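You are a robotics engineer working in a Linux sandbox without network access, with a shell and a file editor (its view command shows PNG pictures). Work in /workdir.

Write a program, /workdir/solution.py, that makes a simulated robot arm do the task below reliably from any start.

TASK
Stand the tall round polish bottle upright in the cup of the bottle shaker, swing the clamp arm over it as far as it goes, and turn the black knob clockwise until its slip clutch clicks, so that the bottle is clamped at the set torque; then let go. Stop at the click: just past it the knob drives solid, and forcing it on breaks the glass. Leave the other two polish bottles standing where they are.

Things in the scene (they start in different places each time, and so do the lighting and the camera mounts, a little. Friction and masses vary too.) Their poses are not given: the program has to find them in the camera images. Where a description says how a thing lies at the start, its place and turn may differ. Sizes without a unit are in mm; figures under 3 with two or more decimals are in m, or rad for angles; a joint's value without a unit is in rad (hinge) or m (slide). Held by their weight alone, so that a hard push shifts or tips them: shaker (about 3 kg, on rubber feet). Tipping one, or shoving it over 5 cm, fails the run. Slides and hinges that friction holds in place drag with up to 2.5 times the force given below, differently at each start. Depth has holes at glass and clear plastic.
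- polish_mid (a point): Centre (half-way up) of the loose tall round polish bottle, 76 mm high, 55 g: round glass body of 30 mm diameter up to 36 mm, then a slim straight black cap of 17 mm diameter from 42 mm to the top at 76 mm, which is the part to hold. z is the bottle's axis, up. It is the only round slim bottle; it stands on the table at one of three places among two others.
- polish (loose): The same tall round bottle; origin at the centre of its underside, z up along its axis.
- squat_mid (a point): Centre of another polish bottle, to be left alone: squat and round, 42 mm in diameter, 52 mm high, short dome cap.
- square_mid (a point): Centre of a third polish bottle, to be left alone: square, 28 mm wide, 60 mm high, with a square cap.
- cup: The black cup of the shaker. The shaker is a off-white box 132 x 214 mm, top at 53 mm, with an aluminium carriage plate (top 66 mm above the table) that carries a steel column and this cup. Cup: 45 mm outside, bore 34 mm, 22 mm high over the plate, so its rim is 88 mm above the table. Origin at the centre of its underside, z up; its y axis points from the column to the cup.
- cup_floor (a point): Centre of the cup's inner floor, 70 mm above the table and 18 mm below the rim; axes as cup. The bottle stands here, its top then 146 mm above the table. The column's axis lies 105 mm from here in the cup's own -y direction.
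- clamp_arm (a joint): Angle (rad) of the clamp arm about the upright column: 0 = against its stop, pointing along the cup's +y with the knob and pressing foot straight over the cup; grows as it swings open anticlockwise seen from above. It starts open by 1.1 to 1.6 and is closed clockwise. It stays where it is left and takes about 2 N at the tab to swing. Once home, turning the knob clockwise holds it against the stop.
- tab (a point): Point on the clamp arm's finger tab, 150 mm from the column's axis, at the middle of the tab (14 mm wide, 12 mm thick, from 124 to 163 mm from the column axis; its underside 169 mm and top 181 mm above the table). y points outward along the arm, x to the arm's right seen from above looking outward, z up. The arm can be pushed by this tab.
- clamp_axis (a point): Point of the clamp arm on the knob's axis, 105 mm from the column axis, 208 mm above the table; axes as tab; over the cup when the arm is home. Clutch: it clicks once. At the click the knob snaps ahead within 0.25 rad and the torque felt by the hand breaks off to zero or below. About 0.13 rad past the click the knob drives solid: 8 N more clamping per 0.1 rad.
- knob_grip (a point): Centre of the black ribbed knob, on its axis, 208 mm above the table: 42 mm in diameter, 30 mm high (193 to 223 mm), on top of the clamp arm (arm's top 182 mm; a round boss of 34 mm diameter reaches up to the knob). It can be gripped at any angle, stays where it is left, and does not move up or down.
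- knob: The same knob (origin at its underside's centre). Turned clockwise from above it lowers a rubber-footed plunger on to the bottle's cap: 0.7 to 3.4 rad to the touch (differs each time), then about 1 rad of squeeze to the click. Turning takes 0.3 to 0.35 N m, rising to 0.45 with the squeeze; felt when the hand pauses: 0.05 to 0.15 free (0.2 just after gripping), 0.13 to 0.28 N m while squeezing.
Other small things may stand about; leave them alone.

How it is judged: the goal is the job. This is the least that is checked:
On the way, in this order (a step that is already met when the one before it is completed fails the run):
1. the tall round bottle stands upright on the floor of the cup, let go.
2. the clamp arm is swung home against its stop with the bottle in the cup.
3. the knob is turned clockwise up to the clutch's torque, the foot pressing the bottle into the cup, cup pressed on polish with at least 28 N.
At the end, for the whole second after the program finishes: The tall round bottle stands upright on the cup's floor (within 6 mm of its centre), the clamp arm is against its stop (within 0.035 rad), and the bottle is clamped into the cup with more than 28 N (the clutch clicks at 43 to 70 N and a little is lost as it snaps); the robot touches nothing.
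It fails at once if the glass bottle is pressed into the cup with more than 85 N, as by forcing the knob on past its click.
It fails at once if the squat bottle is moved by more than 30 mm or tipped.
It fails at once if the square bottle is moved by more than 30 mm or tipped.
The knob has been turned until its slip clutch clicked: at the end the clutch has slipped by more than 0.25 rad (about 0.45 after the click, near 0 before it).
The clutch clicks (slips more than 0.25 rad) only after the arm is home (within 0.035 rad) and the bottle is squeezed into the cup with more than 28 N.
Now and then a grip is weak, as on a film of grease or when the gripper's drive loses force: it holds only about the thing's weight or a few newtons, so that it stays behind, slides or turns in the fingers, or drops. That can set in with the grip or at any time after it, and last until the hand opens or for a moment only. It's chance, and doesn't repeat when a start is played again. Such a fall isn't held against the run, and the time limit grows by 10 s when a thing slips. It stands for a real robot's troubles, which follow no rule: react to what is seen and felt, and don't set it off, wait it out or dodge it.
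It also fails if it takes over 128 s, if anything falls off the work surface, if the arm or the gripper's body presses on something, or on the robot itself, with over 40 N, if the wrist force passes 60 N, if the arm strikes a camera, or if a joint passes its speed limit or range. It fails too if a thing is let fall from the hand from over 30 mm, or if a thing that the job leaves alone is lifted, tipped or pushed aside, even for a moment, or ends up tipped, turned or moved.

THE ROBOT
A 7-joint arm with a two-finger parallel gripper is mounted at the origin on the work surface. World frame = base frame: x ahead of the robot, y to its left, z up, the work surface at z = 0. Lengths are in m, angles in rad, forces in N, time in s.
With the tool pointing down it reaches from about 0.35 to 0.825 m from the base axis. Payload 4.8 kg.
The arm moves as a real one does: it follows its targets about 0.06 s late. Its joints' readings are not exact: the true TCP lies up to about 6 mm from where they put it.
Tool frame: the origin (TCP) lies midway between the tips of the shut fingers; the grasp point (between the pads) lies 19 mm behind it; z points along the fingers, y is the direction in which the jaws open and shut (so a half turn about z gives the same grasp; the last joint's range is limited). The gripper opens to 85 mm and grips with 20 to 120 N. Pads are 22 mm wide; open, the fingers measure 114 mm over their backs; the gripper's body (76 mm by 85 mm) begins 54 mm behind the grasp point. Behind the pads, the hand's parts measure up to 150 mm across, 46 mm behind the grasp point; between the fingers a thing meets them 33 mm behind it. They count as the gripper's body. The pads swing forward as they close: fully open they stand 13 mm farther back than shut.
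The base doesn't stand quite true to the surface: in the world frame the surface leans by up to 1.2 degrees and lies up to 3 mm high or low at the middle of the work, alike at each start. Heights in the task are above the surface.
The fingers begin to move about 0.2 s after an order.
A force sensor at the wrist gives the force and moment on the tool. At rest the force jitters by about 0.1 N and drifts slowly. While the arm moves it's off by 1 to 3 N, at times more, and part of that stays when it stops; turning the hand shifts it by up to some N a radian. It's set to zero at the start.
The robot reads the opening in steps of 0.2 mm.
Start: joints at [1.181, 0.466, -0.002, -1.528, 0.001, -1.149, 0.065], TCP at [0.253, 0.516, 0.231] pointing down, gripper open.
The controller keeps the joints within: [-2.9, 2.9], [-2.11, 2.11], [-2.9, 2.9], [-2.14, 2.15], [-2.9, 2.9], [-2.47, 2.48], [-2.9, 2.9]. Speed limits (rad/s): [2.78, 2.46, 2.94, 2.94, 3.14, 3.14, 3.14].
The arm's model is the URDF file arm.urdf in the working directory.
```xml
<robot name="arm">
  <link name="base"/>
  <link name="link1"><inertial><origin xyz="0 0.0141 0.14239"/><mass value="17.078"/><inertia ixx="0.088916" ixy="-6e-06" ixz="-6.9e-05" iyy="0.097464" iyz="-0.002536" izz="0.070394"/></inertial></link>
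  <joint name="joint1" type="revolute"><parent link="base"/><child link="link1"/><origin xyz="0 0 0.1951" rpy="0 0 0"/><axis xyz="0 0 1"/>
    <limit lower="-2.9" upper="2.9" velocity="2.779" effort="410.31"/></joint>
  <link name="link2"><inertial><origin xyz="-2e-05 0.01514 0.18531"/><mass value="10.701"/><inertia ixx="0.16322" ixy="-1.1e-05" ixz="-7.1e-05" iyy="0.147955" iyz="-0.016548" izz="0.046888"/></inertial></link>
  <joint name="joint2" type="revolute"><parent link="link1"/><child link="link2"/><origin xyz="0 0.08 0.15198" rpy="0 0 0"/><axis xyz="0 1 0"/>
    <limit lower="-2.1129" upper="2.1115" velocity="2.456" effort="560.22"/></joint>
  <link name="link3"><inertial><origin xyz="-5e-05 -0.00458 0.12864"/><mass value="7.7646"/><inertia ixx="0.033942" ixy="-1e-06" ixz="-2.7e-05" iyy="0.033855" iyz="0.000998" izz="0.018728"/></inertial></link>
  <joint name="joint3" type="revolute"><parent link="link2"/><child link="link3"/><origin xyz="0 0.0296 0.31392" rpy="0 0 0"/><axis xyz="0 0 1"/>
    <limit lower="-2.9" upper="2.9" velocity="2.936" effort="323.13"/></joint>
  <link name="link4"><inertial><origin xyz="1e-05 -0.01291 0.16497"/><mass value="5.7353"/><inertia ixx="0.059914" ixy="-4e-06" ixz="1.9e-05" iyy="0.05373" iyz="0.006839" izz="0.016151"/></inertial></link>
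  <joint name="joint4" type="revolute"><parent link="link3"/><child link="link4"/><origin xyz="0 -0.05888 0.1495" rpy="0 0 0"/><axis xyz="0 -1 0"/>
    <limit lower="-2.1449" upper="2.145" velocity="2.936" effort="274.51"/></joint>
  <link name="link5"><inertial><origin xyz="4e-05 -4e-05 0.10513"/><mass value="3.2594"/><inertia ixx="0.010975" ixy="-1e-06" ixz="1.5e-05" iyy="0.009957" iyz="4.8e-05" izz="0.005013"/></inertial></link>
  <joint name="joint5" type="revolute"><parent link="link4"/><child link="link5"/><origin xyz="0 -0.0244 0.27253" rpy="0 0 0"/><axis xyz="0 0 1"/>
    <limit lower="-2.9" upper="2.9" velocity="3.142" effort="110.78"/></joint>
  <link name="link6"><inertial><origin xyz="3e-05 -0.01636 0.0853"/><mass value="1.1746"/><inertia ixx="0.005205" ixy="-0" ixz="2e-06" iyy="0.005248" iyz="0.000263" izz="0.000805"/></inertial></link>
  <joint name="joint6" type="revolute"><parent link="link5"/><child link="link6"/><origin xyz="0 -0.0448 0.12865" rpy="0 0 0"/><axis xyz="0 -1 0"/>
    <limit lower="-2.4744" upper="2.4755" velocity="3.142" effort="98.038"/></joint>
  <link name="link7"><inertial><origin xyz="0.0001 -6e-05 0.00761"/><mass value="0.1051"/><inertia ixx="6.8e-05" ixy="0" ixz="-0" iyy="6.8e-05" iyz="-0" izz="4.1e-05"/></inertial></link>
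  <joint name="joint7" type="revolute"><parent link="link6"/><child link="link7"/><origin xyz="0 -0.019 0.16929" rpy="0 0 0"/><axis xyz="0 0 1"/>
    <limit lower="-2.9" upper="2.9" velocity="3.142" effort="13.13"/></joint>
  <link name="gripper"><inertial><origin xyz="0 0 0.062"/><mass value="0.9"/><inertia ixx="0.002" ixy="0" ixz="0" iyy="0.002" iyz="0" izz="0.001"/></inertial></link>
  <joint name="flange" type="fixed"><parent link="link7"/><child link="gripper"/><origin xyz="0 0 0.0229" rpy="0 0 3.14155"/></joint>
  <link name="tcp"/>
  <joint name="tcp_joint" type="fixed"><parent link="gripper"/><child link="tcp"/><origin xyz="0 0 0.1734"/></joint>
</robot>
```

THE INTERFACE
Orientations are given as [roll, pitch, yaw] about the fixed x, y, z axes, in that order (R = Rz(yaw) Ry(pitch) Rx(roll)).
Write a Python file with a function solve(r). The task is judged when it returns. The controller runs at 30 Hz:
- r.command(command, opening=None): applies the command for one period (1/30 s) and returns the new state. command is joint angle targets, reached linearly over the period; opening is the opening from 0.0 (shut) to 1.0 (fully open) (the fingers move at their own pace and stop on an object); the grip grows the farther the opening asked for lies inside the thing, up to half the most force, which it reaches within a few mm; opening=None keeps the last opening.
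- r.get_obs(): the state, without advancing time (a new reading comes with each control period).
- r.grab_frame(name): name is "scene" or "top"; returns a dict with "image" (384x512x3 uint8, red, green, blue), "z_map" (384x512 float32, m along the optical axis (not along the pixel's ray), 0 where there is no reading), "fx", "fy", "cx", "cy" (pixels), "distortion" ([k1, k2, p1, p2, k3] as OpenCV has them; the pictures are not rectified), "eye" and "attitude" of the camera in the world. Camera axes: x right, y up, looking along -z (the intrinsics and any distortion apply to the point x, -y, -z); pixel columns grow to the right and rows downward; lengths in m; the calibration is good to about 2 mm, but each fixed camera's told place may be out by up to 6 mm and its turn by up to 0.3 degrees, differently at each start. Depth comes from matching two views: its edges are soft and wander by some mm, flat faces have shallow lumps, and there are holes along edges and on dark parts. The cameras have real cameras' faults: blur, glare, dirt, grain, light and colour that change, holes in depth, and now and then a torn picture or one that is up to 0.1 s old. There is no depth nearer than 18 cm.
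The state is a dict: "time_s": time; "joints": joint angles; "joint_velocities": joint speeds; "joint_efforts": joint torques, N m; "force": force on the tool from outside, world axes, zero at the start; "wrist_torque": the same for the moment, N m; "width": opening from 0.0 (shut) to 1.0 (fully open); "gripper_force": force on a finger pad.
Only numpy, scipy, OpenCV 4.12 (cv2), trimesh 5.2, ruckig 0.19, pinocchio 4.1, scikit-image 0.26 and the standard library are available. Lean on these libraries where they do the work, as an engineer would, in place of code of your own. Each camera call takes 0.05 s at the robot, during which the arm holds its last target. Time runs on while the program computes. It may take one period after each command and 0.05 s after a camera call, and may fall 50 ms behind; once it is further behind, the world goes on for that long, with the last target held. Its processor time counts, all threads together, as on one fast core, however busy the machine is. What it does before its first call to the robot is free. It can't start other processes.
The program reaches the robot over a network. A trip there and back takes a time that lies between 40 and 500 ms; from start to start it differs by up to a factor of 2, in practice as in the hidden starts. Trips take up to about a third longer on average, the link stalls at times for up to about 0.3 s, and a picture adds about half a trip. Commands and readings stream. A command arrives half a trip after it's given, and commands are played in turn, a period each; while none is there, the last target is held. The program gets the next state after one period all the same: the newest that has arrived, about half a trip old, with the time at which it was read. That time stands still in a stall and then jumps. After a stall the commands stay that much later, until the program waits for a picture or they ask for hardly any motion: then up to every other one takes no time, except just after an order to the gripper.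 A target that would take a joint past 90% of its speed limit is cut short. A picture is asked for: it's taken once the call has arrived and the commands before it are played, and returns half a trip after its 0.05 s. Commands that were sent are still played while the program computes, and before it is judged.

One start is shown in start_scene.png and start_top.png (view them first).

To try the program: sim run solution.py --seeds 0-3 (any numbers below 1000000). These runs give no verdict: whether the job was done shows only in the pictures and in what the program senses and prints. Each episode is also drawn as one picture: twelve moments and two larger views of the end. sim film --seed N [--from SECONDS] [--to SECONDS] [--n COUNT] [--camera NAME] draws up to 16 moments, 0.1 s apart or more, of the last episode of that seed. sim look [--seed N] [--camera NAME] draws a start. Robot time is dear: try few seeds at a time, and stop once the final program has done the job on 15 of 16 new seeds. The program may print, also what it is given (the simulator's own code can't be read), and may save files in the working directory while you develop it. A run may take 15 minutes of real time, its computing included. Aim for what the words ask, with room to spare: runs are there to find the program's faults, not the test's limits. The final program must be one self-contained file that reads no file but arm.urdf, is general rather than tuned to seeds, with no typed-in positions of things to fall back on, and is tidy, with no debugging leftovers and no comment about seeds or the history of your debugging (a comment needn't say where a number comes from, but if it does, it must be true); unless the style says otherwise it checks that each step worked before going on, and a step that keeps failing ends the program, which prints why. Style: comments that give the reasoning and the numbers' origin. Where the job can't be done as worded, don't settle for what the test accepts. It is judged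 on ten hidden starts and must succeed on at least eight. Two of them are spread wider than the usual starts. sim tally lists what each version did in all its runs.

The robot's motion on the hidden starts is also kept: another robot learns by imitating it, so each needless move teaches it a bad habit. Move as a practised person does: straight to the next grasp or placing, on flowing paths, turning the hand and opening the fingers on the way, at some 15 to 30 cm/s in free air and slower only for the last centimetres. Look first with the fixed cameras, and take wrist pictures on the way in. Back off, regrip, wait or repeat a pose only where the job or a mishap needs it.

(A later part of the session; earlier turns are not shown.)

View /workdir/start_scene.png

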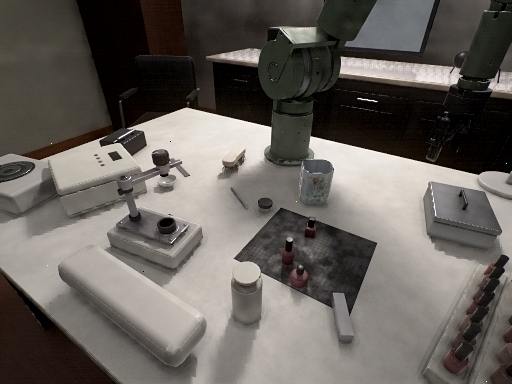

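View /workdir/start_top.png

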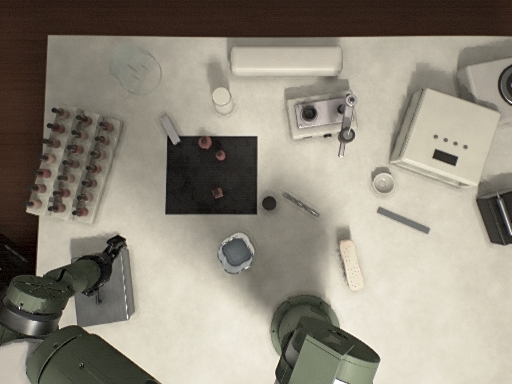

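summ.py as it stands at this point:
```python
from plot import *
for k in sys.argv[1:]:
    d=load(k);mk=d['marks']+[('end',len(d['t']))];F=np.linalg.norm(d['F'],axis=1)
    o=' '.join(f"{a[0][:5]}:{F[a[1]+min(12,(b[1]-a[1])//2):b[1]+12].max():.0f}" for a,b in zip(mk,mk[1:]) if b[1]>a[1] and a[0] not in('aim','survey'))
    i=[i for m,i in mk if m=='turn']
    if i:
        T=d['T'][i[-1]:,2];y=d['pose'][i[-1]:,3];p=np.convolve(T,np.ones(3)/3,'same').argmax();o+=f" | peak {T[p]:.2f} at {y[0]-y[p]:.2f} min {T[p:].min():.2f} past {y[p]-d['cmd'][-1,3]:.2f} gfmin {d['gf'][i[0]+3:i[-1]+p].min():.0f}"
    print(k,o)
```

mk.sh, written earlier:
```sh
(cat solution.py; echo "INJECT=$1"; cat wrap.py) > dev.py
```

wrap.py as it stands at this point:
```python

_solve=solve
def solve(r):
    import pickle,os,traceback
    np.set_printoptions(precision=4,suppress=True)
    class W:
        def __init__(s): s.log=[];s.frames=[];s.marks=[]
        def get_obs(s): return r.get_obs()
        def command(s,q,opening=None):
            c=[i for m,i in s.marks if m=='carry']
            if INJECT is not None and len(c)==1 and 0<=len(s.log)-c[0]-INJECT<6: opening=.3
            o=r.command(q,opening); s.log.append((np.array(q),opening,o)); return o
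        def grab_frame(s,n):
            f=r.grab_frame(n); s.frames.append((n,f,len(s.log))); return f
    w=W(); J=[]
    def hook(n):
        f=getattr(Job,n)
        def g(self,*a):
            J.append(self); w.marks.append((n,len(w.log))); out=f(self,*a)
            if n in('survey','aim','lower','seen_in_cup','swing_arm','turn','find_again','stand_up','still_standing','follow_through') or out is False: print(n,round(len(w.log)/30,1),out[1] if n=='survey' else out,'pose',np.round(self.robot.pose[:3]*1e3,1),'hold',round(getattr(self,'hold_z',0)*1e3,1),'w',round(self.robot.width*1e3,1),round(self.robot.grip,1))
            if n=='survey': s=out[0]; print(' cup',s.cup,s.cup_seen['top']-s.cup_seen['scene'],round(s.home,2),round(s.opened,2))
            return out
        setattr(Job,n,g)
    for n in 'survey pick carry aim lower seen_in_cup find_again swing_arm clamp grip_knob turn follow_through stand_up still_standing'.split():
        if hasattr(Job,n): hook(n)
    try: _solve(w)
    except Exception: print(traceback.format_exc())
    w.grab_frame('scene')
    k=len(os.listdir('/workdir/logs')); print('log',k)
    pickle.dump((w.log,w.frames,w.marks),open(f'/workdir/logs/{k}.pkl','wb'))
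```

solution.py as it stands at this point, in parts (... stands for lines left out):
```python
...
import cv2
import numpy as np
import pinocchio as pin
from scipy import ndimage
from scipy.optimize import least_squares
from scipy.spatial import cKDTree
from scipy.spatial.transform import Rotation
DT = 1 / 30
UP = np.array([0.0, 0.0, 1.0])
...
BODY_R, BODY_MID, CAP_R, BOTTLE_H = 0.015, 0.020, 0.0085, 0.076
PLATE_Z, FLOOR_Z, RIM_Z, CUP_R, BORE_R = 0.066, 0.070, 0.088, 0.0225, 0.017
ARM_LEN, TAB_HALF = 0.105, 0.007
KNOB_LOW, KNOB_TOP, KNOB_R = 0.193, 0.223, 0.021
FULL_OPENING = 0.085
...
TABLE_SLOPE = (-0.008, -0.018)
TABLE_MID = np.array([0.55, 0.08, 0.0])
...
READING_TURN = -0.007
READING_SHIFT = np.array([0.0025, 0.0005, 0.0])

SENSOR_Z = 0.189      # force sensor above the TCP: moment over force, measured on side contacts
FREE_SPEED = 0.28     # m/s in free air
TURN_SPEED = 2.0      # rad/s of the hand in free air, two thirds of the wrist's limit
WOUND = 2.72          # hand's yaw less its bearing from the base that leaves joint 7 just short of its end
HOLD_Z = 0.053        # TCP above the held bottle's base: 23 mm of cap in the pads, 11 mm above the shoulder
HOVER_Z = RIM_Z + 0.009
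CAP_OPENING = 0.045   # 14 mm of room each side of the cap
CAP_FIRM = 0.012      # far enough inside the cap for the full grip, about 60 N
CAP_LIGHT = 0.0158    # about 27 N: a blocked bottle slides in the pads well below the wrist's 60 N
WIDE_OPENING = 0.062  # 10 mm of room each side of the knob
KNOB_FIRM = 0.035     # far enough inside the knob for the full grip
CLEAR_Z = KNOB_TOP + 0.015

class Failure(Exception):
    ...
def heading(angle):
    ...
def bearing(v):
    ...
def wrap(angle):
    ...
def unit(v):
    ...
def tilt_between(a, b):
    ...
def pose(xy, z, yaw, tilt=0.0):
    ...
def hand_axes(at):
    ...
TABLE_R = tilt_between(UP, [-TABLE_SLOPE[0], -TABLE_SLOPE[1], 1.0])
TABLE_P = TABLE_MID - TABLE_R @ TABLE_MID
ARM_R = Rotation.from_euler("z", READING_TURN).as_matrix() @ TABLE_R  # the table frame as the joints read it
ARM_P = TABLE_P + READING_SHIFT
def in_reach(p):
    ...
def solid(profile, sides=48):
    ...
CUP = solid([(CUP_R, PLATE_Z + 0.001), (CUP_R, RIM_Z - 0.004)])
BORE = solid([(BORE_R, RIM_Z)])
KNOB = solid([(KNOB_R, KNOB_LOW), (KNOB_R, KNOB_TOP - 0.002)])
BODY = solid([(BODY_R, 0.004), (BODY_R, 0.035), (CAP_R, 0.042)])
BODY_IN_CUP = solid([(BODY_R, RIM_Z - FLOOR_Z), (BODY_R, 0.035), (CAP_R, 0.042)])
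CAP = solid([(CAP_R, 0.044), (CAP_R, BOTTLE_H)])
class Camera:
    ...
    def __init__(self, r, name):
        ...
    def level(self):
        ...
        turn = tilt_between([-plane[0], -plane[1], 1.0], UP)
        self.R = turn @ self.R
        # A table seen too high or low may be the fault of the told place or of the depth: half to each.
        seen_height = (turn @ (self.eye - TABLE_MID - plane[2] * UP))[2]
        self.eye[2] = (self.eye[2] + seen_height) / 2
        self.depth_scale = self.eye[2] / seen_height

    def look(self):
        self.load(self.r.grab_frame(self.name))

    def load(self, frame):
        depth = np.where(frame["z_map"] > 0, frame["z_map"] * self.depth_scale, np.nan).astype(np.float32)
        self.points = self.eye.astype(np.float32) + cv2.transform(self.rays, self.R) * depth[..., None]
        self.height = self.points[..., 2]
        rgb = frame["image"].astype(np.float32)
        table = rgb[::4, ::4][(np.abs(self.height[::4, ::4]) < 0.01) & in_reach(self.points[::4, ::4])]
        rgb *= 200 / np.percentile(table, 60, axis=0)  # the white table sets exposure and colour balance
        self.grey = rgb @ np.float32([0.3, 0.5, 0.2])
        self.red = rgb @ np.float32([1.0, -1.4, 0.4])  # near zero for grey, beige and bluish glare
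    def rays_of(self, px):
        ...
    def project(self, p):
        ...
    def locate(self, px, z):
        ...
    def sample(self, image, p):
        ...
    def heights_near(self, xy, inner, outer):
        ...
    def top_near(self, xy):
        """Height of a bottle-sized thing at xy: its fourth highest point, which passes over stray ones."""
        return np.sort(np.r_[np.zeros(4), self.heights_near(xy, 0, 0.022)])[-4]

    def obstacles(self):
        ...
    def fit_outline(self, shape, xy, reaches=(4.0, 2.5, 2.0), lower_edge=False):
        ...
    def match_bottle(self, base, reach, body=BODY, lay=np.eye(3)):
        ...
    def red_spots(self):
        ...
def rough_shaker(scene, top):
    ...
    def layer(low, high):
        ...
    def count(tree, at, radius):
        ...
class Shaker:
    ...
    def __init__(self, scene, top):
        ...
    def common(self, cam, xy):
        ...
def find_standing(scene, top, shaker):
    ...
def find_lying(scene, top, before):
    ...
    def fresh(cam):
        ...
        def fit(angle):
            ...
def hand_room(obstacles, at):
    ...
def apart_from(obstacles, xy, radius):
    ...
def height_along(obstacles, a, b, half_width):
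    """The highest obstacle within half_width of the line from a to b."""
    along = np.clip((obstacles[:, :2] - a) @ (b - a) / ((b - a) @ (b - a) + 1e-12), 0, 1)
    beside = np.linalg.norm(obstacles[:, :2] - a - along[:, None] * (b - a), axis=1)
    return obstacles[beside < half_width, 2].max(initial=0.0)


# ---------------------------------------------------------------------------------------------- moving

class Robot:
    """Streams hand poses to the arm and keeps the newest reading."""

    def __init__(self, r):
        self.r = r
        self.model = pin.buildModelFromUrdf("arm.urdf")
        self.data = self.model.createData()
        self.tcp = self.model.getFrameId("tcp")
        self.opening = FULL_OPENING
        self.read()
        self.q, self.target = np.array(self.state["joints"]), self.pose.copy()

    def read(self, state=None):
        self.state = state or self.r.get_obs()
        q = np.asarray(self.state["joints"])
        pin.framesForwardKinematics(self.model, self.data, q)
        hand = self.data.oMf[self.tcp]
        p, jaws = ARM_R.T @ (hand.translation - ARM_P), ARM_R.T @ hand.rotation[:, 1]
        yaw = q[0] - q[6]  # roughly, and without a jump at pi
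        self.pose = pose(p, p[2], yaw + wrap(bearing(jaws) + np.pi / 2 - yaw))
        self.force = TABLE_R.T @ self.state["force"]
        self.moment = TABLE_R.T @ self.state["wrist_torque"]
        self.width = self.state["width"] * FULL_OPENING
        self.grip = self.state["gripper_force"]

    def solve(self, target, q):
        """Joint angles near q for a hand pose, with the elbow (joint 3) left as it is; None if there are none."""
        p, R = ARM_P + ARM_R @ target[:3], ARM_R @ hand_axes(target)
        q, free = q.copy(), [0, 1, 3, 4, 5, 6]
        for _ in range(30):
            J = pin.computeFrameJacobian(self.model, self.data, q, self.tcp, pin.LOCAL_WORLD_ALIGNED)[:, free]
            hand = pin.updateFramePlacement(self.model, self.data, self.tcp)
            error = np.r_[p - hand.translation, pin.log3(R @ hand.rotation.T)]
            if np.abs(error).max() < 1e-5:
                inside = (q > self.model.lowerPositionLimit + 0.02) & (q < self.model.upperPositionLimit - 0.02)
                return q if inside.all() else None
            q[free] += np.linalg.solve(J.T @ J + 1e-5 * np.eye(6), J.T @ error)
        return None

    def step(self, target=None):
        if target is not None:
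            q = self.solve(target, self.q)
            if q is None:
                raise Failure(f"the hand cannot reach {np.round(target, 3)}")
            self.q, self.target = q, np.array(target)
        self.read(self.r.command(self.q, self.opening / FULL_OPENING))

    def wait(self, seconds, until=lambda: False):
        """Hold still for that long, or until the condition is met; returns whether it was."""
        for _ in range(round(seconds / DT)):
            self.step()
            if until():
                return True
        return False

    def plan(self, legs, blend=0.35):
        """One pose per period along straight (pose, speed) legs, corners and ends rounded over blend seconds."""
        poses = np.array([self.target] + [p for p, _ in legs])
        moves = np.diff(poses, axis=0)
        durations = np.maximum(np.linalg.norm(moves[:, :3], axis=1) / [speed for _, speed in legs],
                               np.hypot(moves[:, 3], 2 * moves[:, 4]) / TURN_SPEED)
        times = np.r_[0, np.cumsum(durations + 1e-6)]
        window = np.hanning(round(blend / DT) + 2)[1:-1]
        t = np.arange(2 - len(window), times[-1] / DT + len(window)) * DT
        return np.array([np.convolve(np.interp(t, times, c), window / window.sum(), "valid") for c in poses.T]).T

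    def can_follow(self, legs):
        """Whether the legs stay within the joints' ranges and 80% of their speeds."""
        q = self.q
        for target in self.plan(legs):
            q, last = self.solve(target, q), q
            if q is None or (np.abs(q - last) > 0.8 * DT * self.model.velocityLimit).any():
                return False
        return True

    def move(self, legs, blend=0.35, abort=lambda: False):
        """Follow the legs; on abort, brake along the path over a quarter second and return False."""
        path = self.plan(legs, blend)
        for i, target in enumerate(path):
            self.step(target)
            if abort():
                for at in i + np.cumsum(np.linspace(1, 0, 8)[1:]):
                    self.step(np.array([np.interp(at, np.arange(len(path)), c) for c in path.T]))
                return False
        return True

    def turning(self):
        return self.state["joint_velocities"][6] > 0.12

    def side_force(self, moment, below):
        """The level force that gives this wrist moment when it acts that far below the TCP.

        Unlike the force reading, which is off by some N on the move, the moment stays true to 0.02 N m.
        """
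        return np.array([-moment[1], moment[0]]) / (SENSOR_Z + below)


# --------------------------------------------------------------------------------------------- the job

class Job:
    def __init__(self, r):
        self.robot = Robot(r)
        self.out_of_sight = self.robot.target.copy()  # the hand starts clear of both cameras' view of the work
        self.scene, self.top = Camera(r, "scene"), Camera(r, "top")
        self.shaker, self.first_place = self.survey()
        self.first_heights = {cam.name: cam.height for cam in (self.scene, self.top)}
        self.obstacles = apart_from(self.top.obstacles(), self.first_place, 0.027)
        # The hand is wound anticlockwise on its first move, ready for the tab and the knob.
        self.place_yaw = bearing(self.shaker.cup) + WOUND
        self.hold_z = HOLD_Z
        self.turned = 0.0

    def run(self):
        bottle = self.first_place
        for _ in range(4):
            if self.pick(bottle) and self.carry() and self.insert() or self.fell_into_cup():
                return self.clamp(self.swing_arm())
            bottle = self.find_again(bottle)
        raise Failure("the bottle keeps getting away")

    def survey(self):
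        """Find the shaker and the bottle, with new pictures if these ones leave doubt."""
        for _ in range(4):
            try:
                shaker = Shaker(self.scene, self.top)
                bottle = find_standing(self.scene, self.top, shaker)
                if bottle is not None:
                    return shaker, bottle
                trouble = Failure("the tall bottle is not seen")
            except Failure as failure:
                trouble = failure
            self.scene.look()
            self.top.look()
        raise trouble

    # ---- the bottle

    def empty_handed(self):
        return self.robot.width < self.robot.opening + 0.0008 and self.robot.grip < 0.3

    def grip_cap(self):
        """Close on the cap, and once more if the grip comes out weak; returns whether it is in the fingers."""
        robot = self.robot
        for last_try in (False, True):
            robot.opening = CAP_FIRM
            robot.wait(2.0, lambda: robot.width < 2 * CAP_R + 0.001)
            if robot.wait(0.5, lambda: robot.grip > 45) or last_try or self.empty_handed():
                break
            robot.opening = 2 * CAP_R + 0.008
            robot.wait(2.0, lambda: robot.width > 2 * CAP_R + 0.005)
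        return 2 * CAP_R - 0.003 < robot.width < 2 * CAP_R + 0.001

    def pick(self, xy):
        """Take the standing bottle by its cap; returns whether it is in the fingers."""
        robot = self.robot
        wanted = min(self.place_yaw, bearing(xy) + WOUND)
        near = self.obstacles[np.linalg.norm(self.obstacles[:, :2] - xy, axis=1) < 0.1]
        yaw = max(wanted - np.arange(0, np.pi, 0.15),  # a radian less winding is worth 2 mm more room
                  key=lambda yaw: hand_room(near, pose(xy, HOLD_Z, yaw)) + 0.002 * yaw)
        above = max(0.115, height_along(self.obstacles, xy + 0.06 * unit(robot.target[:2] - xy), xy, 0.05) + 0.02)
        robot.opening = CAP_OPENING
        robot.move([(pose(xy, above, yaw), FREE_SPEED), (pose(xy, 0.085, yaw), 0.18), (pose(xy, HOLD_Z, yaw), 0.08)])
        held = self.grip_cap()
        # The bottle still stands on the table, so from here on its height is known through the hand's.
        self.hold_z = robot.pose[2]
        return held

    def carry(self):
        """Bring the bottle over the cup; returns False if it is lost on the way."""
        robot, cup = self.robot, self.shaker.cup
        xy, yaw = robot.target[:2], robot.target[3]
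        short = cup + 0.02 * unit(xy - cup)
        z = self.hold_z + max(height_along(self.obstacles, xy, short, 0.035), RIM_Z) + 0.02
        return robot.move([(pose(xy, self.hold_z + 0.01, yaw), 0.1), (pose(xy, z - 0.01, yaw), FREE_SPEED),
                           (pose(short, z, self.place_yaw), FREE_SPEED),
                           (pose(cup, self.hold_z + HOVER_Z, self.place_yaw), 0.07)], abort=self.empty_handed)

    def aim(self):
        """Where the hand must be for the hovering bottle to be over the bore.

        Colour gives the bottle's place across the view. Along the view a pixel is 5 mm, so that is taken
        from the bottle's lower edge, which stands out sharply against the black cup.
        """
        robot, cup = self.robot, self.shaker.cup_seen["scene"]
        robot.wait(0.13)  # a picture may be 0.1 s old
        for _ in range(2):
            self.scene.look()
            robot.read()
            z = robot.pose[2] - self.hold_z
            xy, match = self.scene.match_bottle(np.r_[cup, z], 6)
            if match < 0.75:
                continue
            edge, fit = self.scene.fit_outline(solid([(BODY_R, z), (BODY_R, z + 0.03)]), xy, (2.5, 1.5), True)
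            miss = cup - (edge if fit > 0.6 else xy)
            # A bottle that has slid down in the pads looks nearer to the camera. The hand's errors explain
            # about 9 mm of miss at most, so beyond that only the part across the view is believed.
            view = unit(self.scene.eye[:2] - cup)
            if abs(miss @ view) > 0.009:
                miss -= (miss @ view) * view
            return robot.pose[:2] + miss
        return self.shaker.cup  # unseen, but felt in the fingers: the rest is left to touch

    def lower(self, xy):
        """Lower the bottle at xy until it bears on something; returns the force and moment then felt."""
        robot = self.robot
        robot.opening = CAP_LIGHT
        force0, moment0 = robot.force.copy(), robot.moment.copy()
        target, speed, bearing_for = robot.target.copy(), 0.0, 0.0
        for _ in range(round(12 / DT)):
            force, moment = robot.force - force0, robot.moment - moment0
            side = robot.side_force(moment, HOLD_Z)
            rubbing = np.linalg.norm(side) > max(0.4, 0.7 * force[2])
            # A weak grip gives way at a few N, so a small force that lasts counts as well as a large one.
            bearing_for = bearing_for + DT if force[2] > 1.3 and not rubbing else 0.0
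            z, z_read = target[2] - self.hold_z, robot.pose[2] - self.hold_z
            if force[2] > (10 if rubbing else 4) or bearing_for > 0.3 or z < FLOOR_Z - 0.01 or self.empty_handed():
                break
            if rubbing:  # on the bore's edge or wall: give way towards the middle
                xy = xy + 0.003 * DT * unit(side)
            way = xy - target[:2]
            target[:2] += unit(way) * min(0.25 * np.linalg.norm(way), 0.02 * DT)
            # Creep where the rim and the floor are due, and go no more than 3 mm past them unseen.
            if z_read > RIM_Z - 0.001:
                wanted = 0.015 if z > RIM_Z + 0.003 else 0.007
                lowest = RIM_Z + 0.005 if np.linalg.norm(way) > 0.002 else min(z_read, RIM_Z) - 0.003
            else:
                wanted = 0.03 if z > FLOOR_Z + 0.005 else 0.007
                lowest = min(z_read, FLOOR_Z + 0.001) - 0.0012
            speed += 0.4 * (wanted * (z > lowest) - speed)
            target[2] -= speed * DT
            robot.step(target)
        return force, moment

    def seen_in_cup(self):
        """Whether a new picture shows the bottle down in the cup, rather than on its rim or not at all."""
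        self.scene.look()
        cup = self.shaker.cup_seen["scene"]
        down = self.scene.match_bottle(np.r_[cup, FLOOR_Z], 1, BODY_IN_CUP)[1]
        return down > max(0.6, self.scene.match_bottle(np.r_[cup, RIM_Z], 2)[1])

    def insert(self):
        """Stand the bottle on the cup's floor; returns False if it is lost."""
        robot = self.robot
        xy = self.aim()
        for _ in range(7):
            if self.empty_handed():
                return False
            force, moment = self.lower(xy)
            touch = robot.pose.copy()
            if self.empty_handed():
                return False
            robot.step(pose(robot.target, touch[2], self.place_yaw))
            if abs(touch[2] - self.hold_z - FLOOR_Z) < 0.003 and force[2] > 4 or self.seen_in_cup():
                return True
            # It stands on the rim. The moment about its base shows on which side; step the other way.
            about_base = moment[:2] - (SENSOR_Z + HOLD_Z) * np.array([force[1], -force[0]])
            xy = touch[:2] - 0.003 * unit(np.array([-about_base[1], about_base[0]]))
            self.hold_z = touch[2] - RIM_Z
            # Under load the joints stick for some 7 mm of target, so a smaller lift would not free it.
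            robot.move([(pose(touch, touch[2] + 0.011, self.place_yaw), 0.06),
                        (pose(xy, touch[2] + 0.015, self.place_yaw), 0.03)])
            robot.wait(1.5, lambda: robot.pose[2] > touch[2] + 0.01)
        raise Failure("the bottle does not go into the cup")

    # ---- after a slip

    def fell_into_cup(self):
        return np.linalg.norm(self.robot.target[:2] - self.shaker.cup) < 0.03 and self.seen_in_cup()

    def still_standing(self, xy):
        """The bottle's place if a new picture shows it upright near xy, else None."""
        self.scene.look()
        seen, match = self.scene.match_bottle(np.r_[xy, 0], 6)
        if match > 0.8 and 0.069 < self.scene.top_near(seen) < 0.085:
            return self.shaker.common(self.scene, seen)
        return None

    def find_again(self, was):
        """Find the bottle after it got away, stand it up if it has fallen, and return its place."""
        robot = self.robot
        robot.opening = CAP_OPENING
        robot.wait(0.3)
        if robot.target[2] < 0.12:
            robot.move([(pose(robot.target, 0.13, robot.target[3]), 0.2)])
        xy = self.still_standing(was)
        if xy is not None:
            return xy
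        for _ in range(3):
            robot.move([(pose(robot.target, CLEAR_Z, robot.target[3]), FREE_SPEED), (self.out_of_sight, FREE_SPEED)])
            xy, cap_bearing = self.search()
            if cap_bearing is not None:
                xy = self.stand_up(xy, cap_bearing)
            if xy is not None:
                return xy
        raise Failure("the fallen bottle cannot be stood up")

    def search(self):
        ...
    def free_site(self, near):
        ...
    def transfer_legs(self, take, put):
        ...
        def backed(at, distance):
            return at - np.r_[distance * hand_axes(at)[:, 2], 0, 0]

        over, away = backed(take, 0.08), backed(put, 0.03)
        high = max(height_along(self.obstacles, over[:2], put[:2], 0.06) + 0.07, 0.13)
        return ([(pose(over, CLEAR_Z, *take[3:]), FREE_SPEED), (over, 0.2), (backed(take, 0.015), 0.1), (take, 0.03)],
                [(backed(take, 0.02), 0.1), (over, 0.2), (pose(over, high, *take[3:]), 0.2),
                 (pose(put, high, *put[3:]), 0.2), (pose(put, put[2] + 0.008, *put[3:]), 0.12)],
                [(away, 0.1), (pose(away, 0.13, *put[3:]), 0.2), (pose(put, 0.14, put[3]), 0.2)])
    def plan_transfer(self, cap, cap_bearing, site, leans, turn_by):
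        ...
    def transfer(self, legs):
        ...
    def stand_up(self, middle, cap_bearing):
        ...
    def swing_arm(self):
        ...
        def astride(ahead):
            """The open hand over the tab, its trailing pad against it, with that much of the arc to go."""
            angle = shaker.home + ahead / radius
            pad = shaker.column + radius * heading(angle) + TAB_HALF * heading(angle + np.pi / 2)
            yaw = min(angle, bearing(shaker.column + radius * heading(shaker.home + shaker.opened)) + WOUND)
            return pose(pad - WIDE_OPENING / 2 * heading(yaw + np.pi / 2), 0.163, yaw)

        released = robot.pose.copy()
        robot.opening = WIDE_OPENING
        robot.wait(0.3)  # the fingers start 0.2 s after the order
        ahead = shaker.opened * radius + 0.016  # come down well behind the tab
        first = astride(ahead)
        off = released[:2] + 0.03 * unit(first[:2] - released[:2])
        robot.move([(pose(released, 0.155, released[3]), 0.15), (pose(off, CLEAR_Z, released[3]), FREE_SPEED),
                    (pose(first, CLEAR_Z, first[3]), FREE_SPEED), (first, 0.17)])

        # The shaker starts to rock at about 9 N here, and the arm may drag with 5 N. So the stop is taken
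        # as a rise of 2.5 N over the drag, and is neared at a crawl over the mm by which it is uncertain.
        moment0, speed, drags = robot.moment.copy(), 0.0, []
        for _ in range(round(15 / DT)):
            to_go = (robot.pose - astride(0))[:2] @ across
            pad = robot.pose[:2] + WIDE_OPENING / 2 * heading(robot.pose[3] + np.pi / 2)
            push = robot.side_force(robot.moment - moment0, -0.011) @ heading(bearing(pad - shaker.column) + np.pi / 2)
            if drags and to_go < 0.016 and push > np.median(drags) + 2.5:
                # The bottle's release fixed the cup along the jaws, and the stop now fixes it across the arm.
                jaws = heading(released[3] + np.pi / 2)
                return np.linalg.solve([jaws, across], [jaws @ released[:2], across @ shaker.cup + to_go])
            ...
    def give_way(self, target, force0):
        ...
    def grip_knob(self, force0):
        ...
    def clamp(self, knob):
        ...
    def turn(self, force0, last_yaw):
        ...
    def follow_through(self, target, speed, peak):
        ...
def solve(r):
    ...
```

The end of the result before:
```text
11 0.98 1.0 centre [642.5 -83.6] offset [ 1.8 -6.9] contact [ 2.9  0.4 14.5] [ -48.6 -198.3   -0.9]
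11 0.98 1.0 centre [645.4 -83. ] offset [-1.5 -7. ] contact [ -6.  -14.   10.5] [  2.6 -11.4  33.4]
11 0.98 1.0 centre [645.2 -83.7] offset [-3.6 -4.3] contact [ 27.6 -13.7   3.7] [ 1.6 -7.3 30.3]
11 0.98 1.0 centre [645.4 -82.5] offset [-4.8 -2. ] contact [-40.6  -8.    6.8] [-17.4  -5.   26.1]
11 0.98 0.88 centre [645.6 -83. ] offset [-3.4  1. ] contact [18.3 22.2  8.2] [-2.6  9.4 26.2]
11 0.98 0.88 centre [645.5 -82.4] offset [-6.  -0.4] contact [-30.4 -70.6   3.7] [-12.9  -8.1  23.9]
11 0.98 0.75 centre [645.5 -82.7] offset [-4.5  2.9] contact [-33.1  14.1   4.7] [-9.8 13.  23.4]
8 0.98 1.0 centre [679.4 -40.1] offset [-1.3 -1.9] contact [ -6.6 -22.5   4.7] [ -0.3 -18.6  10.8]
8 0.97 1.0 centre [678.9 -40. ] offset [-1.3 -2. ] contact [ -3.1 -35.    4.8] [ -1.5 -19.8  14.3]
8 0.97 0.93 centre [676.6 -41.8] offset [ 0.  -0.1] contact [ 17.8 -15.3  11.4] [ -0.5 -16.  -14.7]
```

```bash
cd /workdir; python - <<'E'
exec(open('/workdir/ed.py').read())
rep("HOVER_Z = RIM_Z + 0.009\n","HOVER_Z = RIM_Z + 0.02  # the bottle clears the rim even if it has slid nearly out of the pads\n")
rep('''        self.hold_z = robot.pose[2]
        return held''','''        # Freed of the table, it was measured to hang 0.7 mm lower.
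        self.hold_z = robot.pose[2] + 0.0007
        return held''')
rep('''        self.hold_z = HOLD_Z
''','''        self.to_camera = unit(self.scene.eye[:2] - self.shaker.cup)
        self.hold_z = HOLD_Z  # the TCP's height above the held bottle's base
''')
between("    def carry(self):","    # ---- after a slip",'''    def carry(self):
        """Bring the bottle to just short of the cup; returns False if it is lost on the way."""
        robot = self.robot
        xy, yaw = robot.target[:2], robot.target[3]
        hover = self.shaker.cup + 0.01 * self.to_camera  # here the camera has the black bore behind its base
        short = hover + 0.02 * unit(xy - hover)
        z = self.hold_z + max(height_along(self.obstacles, xy, short, 0.035) + 0.02, HOVER_Z)
        return robot.move([(pose(xy, self.hold_z + 0.01, yaw), 0.1), (pose(xy, z - 0.01, yaw), FREE_SPEED),
                           (pose(short, z, self.place_yaw), FREE_SPEED),
                           (pose(hover, self.hold_z + HOVER_Z, self.place_yaw), 0.08)], abort=self.empty_handed)

    def sighted_centre(self):
        """Where the hand must be for the bottle to be over the bore, by the last picture; None if it is not seen.

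        Colour gives the bottle's place across the view. Along the view a pixel is 5 mm, so that is taken
        from the bottle's lower edge, which stands out sharply against the black cup.
        """
        at, cup = self.robot.pose, self.shaker.cup_seen["scene"]
        z = at[2] - self.hold_z
        xy, match = self.scene.match_bottle(np.r_[at[:2] + cup - self.shaker.cup, z], 9)
        if match < 0.75:
            return None
        edge, fit = self.scene.fit_outline(solid([(BODY_R, z), (BODY_R, z + 0.03)]), xy, (2.5, 1.5), True)
        return at[:2] + cup - (edge if fit > 0.6 else xy)

    def aim(self):
        """Look at the hovering bottle, and return where the hand must be to lower it."""
        self.robot.wait(0.13)  # a picture may be 0.1 s old
        for _ in range(2):
            self.look()
            centre = self.sighted_centre()
            if centre is not None:
                # A bottle that has slid down in the pads looks nearer to the camera. Errors of place seldom
                # pass 4 mm, so more than that is put down to sliding.
                nearer = (self.shaker.cup - centre) @ self.to_camera
                if nearer < 0.0045:
                    return centre
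                sight = self.scene.eye - np.r_[self.shaker.cup, HOVER_Z]
                self.hold_z += nearer * sight[2] / np.linalg.norm(sight[:2])
                return centre + nearer * self.to_camera
        return self.shaker.cup  # the rest is left to touch

    def lower(self, xy):
        """Lower the bottle at xy until it bears on something; returns the upward force then felt."""
        robot = self.robot
        robot.opening = CAP_LIGHT
        force0, moment0 = robot.force.copy(), robot.moment.copy()
        target, speed, resting = robot.target.copy(), 0.0, 0.0
        for _ in range(round(12 / DT)):
            upward = robot.force[2] - force0[2]
            side = robot.side_force(robot.moment - moment0, self.hold_z)
            z, z_read = target[2] - self.hold_z, robot.pose[2] - self.hold_z
            rubbing = np.linalg.norm(side) > max(0.4, 0.7 * upward) and z_read < RIM_Z + 0.002
            # A weak grip gives way at a few N, so a small force that lasts counts as well as a large one.
            resting = resting + DT if upward > 1.3 and not rubbing else 0.0
            if upward > (10 if rubbing else 4) or resting > 0.3 or z < FLOOR_Z - 0.01 or self.empty_handed():
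                break
            if rubbing:  # on the bore's edge or wall: give way towards the middle
                xy = xy + 0.003 * DT * unit(side)
            way = xy - target[:2]
            target[:2] += unit(way) * min(0.18 * np.linalg.norm(way), 0.03 * DT)
            # Creep where the rim and the floor are due, and go no more than 3 mm past them unseen.
            if z_read > RIM_Z - 0.001:
                wanted = np.clip(3 * (z - RIM_Z - 0.001), 0.007, 0.03)
                lowest = RIM_Z + 0.006 if np.linalg.norm(way) > 0.002 else min(z_read, RIM_Z) - 0.003
            else:
                wanted = 0.03 if z > FLOOR_Z + 0.005 else 0.007
                lowest = min(z_read, FLOOR_Z) - 0.001
            speed += 0.4 * (wanted * (z > lowest) - speed)
            target[2] -= speed * DT
            robot.step(target)
        return upward

    def seen_in_cup(self):
        """Whether a new picture shows the bottle down in the cup, rather than on its rim or not at all."""
        self.look()
        cup = self.shaker.cup_seen["scene"]
        down = self.scene.match_bottle(np.r_[cup, FLOOR_Z], 1, BODY_IN_CUP)[1]
        return down > max(0.6, self.scene.match_bottle(np.r_[cup, RIM_Z], 3)[1])

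    def insert(self):
        """Stand the bottle on the cup's floor; returns False if it is lost."""
        robot = self.robot
        xy, felt_shift = self.aim(), np.zeros(2)
        for _ in range(7):
            if self.empty_handed():
                return False
            force0, moment0 = robot.force.copy(), robot.moment.copy()
            upward = self.lower(xy)
            if self.empty_handed():
                return False
            robot.step(pose(robot.target, robot.pose[2], self.place_yaw))
            if abs(robot.pose[2] - self.hold_z - FLOOR_Z) < 0.003 and upward > 4 or self.seen_in_cup():
                return True
            # It stands on the rim. That fixes its height, so the picture now tells its place truly.
            at, force, moment = robot.pose.copy(), robot.force - force0, robot.moment - moment0
            self.hold_z = at[2] - RIM_Z
            centre = self.sighted_centre()
            if centre is None:
                centre = at[:2] - felt_shift
            if np.linalg.norm(centre + felt_shift - at[:2]) < 0.0015:
                # It looks right and yet is caught. The moment about its base shows on which side.
                about_base = moment[:2] - (SENSOR_Z + self.hold_z) * np.array([force[1], -force[0]])
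                felt_shift -= 0.0025 * unit(np.array([-about_base[1], about_base[0]]))
            xy = centre + felt_shift
            # Under load the joints stick for some 7 mm of target, so a smaller lift would not free it.
            robot.move([(pose(at, at[2] + 0.011, self.place_yaw), 0.06), (pose(xy, at[2] + 0.015, self.place_yaw), 0.03)])
            robot.wait(1.5, lambda: robot.pose[2] > at[2] + 0.012)
        raise Failure("the bottle does not go into the cup")

''')
rep('''    # ---- the bottle
''','''    def look(self):
        """Take a scene picture, and the reading that goes with it."""
        self.scene.look()
        self.robot.read()

    # ---- the bottle
''')
rep('''        self.scene.look()
        seen, match = self.scene.match_bottle(np.r_[xy, 0], 6)
        if match > 0.8 and 0.069 < self.scene.top_near(seen) < 0.085:''','''        self.look()
        seen, match = self.scene.match_bottle(np.r_[xy, 0], 8)
        if match > 0.8 and 0.069 < self.scene.top_near(seen) < 0.085:''')
rep('''        """Height of a bottle-sized thing at xy: its fourth highest point, which passes over stray ones."""
        return np.sort(np.r_[np.zeros(4), self.heights_near(xy, 0, 0.022)])[-4]''','''        """Height of a bottle-sized thing at xy, passing over stray points and a hand above it."""
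        heights = self.heights_near(xy, 0, 0.022)
        return np.sort(np.r_[np.zeros(4), heights[heights < 0.11]])[-4]''')
rep('''        return np.linalg.norm(self.robot.target[:2] - self.shaker.cup) < 0.03 and self.seen_in_cup()''','''        return np.linalg.norm(self.robot.target[:2] - self.shaker.cup) < 0.03 and self.seen_in_cup()''')
rep('''                jaws = heading(released[3] + np.pi / 2)
                return np.linalg.solve([jaws, across], [jaws @ released[:2], across @ shaker.cup + to_go])''','''                # Past the 5 mm that errors explain, the hand was not over the bottle when it let go.
                jaws = heading(released[3] + np.pi / 2)
                along_jaws = jaws @ (released[:2] - shaker.cup)
                return shaker.cup + np.linalg.solve([jaws, across], [along_jaws * (abs(along_jaws) < 0.007), to_go])''')
rep("Past the 5 mm that errors explain","Past the 7 mm that errors explain")
rep("(pose(away, 0.13, *put[3:]), 0.2), (pose(put, 0.14, put[3]), 0.2)]","(pose(away, 0.13, *put[3:]), 0.2), (pose(put, 0.15, put[3]), 0.2)]")
rep("robot.move([(pose(robot.target, 0.13, robot.target[3]), 0.2)])","robot.move([(pose(robot.target, 0.14, robot.target[3]), 0.2)])")
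save()
w=open('wrap.py').read().replace("w.grab_frame('scene')","w.grab_frame('scene')");open('wrap.py','w').write(w)
E
sed -i "s/^    k=len(os.listdir/    w.grab_frame('scene') if 0 else 0\n    k=len(os.listdir/" wrap.py; sh mk.sh None; sim run dev.py --seeds 14-19 | grep -v -E "drawn|^    turn|Done"; python summ.py 14 15 16 17 18 19
```

```text
seed 14: ran (29.32 s, 0.08 s of it while the program computed)
  peaks (forces smoothed over 0.04 s; joint_speed as a share of its limit): {'wrist_N': 28.51, 'joint_speed': 0.68}
  printed:
    survey 0.0 [0.5627 0.3082] pose [244.9 512.9 236. ] hold 0.0 w 85.0 0.0
     cup [0.5952 0.0443] [-0.0005  0.0086] 1.79 1.43
    aim 5.1 [0.5959 0.0427] pose [602.4  52.5 161.3] hold 52.4 w 15.0 58.5
    lower 8.5 5.33284976079017 pose [596.2  42.8 122. ] hold 52.4 w 16.0 28.3
    swing_arm 15.1 [0.5983 0.0419] pose [610.8  96.8 163.2] hold 52.4 w 62.0 3.3
    follow_through 24.1 clicked pose [598.2  41.4 194.5] hold 52.4 w 39.5 61.3
    log 17
seed 15: ran (27.29 s, 0.06 s of it while the program computed)
  peaks (forces smoothed over 0.04 s; joint_speed as a share of its limit): {'wrist_N': 24.73, 'joint_speed': 0.66}
  printed:
    survey 0.0 [0.3876 0.1951] pose [244.9 512.9 236. ] hold 0.0 w 85.0 0.0
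     cup [ 0.5884 -0.0473] [0.0039 0.0033] 1.29 1.39
    aim 5.1 [ 0.5886 -0.0482] pose [594.3 -38.7 162.4] hold 53.2 w 15.0 58.5
    lower 8.3 5.851431372902983 pose [588.9 -48.3 123.6] hold 53.2 w 16.0 26.8
    swing_arm 14.2 [ 0.5884 -0.048 ] pose [624.8  -7.8 163. ] hold 53.2 w 62.0 2.1
    follow_through 23.1 clicked pose [588.3 -47.6 194.3] hold 53.2 w 39.5 60.3
    log 16
seed 16: ran (30.56 s, 0.07 s of it while the program computed)
  peaks (forces smoothed over 0.04 s; joint_speed as a share of its limit): {'wrist_N': 18.73, 'joint_speed': 0.67}
  printed:
    survey 0.0 [0.5895 0.3521] pose [244.8 512.9 236. ] hold 0.0 w 85.0 0.0
     cup [0.6602 0.0276] [-0.0067  0.0028] 1.48 1.42
    aim 5.3 [0.6597 0.0224] pose [665.9  36.5 158.9] hold 52.0 w 16.4 12.8
    lower 8.4 4.74831499929824 pose [658.7  22.4 121.9] hold 52.0 w 16.0 28.2
    swing_arm 14.4 [0.6596 0.0221] pose [688.5  73.1 162.9] hold 52.0 w 62.0 3.0
    follow_through 25.6 clicked pose [659.9  21.8 194.3] hold 52.0 w 39.5 61.2
    log 15
seed 17: ran (26.16 s, 0.05 s of it while the program computed)
  peaks (forces smoothed over 0.04 s; joint_speed as a share of its limit): {'wrist_N': 29.42, 'joint_speed': 0.67}
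  printed:
    survey 0.0 [0.4984 0.4272] pose [244.9 513.  236. ] hold 0.0 w 85.0 0.0
     cup [0.5859 0.001 ] [-0.008   0.0014] 1.49 1.2
    aim 5.2 [0.5841 0.0008] pose [592.3   9.2 159.5] hold 52.2 w 15.0 58.5
    lower 8.3 7.346878704339866 pose [584.4   0.8 121.8] hold 52.2 w 16.0 28.7
    swing_arm 14.1 [ 0.587  -0.0004] pose [614.9  46.4 162.9] hold 52.2 w 62.0 3.6
    follow_through 21.9 clicked pose [586.8  -1.8 194.7] hold 52.2 w 39.5 60.7
    log 14
seed 18: ran (27.09 s, 0.07 s of it while the program computed)
  peaks (forces smoothed over 0.04 s; joint_speed as a share of its limit): {'wrist_N': 14.88, 'joint_speed': 0.66}
  printed:
    survey 0.0 [0.418  0.3305] pose [244.8 512.9 236. ] hold 0.0 w 85.0 0.0
     cup [ 0.6772 -0.0737] [ 0.0052 -0.0012] 1.32 1.59
    aim 5.6 [ 0.674  -0.0737] pose [682.3 -64.7 162.8] hold 52.8 w 15.0 58.5
    lower 8.7 5.130872875440737 pose [674.7 -74.4 123. ] hold 52.8 w 16.0 27.4
    swing_arm 14.9 [ 0.6763 -0.0753] pose [712.  -33.1 163. ] hold 52.8 w 62.0 2.1
    follow_through 22.5 clicked pose [676.2 -75.1 193.9] hold 52.8 w 39.5 61.4
    log 18
seed 19: ran (27.72 s, 0.07 s of it while the program computed)
  peaks (forces smoothed over 0.04 s; joint_speed as a share of its limit): {'wrist_N': 49.76, 'joint_speed': 0.68}
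  printed:
    survey 0.0 [0.346  0.2739] pose [244.9 512.9 236. ] hold 0.0 w 85.0 0.0
     cup [0.6319 0.0827] [0.0041 0.0043] 1.31 1.26
    aim 5.0 [0.6331 0.0815] pose [638.7  90.4 162.1] hold 56.6 w 15.0 58.5
    lower 7.0 4.5183163307714445 pose [633.   81.1 140.8] hold 56.6 w 16.0 27.5
    seen_in_cup 7.0 False pose [633.9  80.9 139.7] hold 56.6 w 16.0 31.5
    lower 10.7 4.281735087349115 pose [630.7  77.9 122.7] hold 51.7 w 16.0 27.0
    swing_arm 16.4 [0.6294 0.0783] pose [666.5 123.2 163. ] hold 51.7 w 62.0 2.3
    follow_through 22.9 clicked pose [629.4  78.5 194.2] hold 51.7 w 39.5 60.5
    log 19
6 run
14 pick:4 carry:4 lower:30 swing:30 clamp:17 grip_:22 turn:14 follo:9 | peak 0.48 at 2.83 min -0.23 past 0.28 gfmin 59
15 pick:10 carry:5 lower:19 swing:19 clamp:11 grip_:10 turn:15 follo:9 | peak 0.47 at 3.78 min -0.25 past 0.29 gfmin 60
16 pick:13 carry:4 lower:25 swing:25 clamp:16 grip_:14 turn:15 follo:14 | peak 0.47 at 3.47 min -0.27 past 0.29 gfmin 59
17 pick:4 carry:4 lower:29 swing:29 clamp:20 grip_:13 turn:14 follo:13 | peak 0.46 at 2.37 min -0.24 past 0.30 gfmin 59
18 pick:4 carry:4 lower:11 swing:13 clamp:15 grip_:4 turn:7 follo:6 | peak 0.46 at 2.34 min -0.24 past 0.29 gfmin 61
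19 pick:5 carry:5 lower:49 seen_:45 lower:32 swing:32 clamp:16 grip_:5 turn:12 follo:11 | peak 0.47 at 1.93 min -0.26 past 0.28 gfmin 60
```

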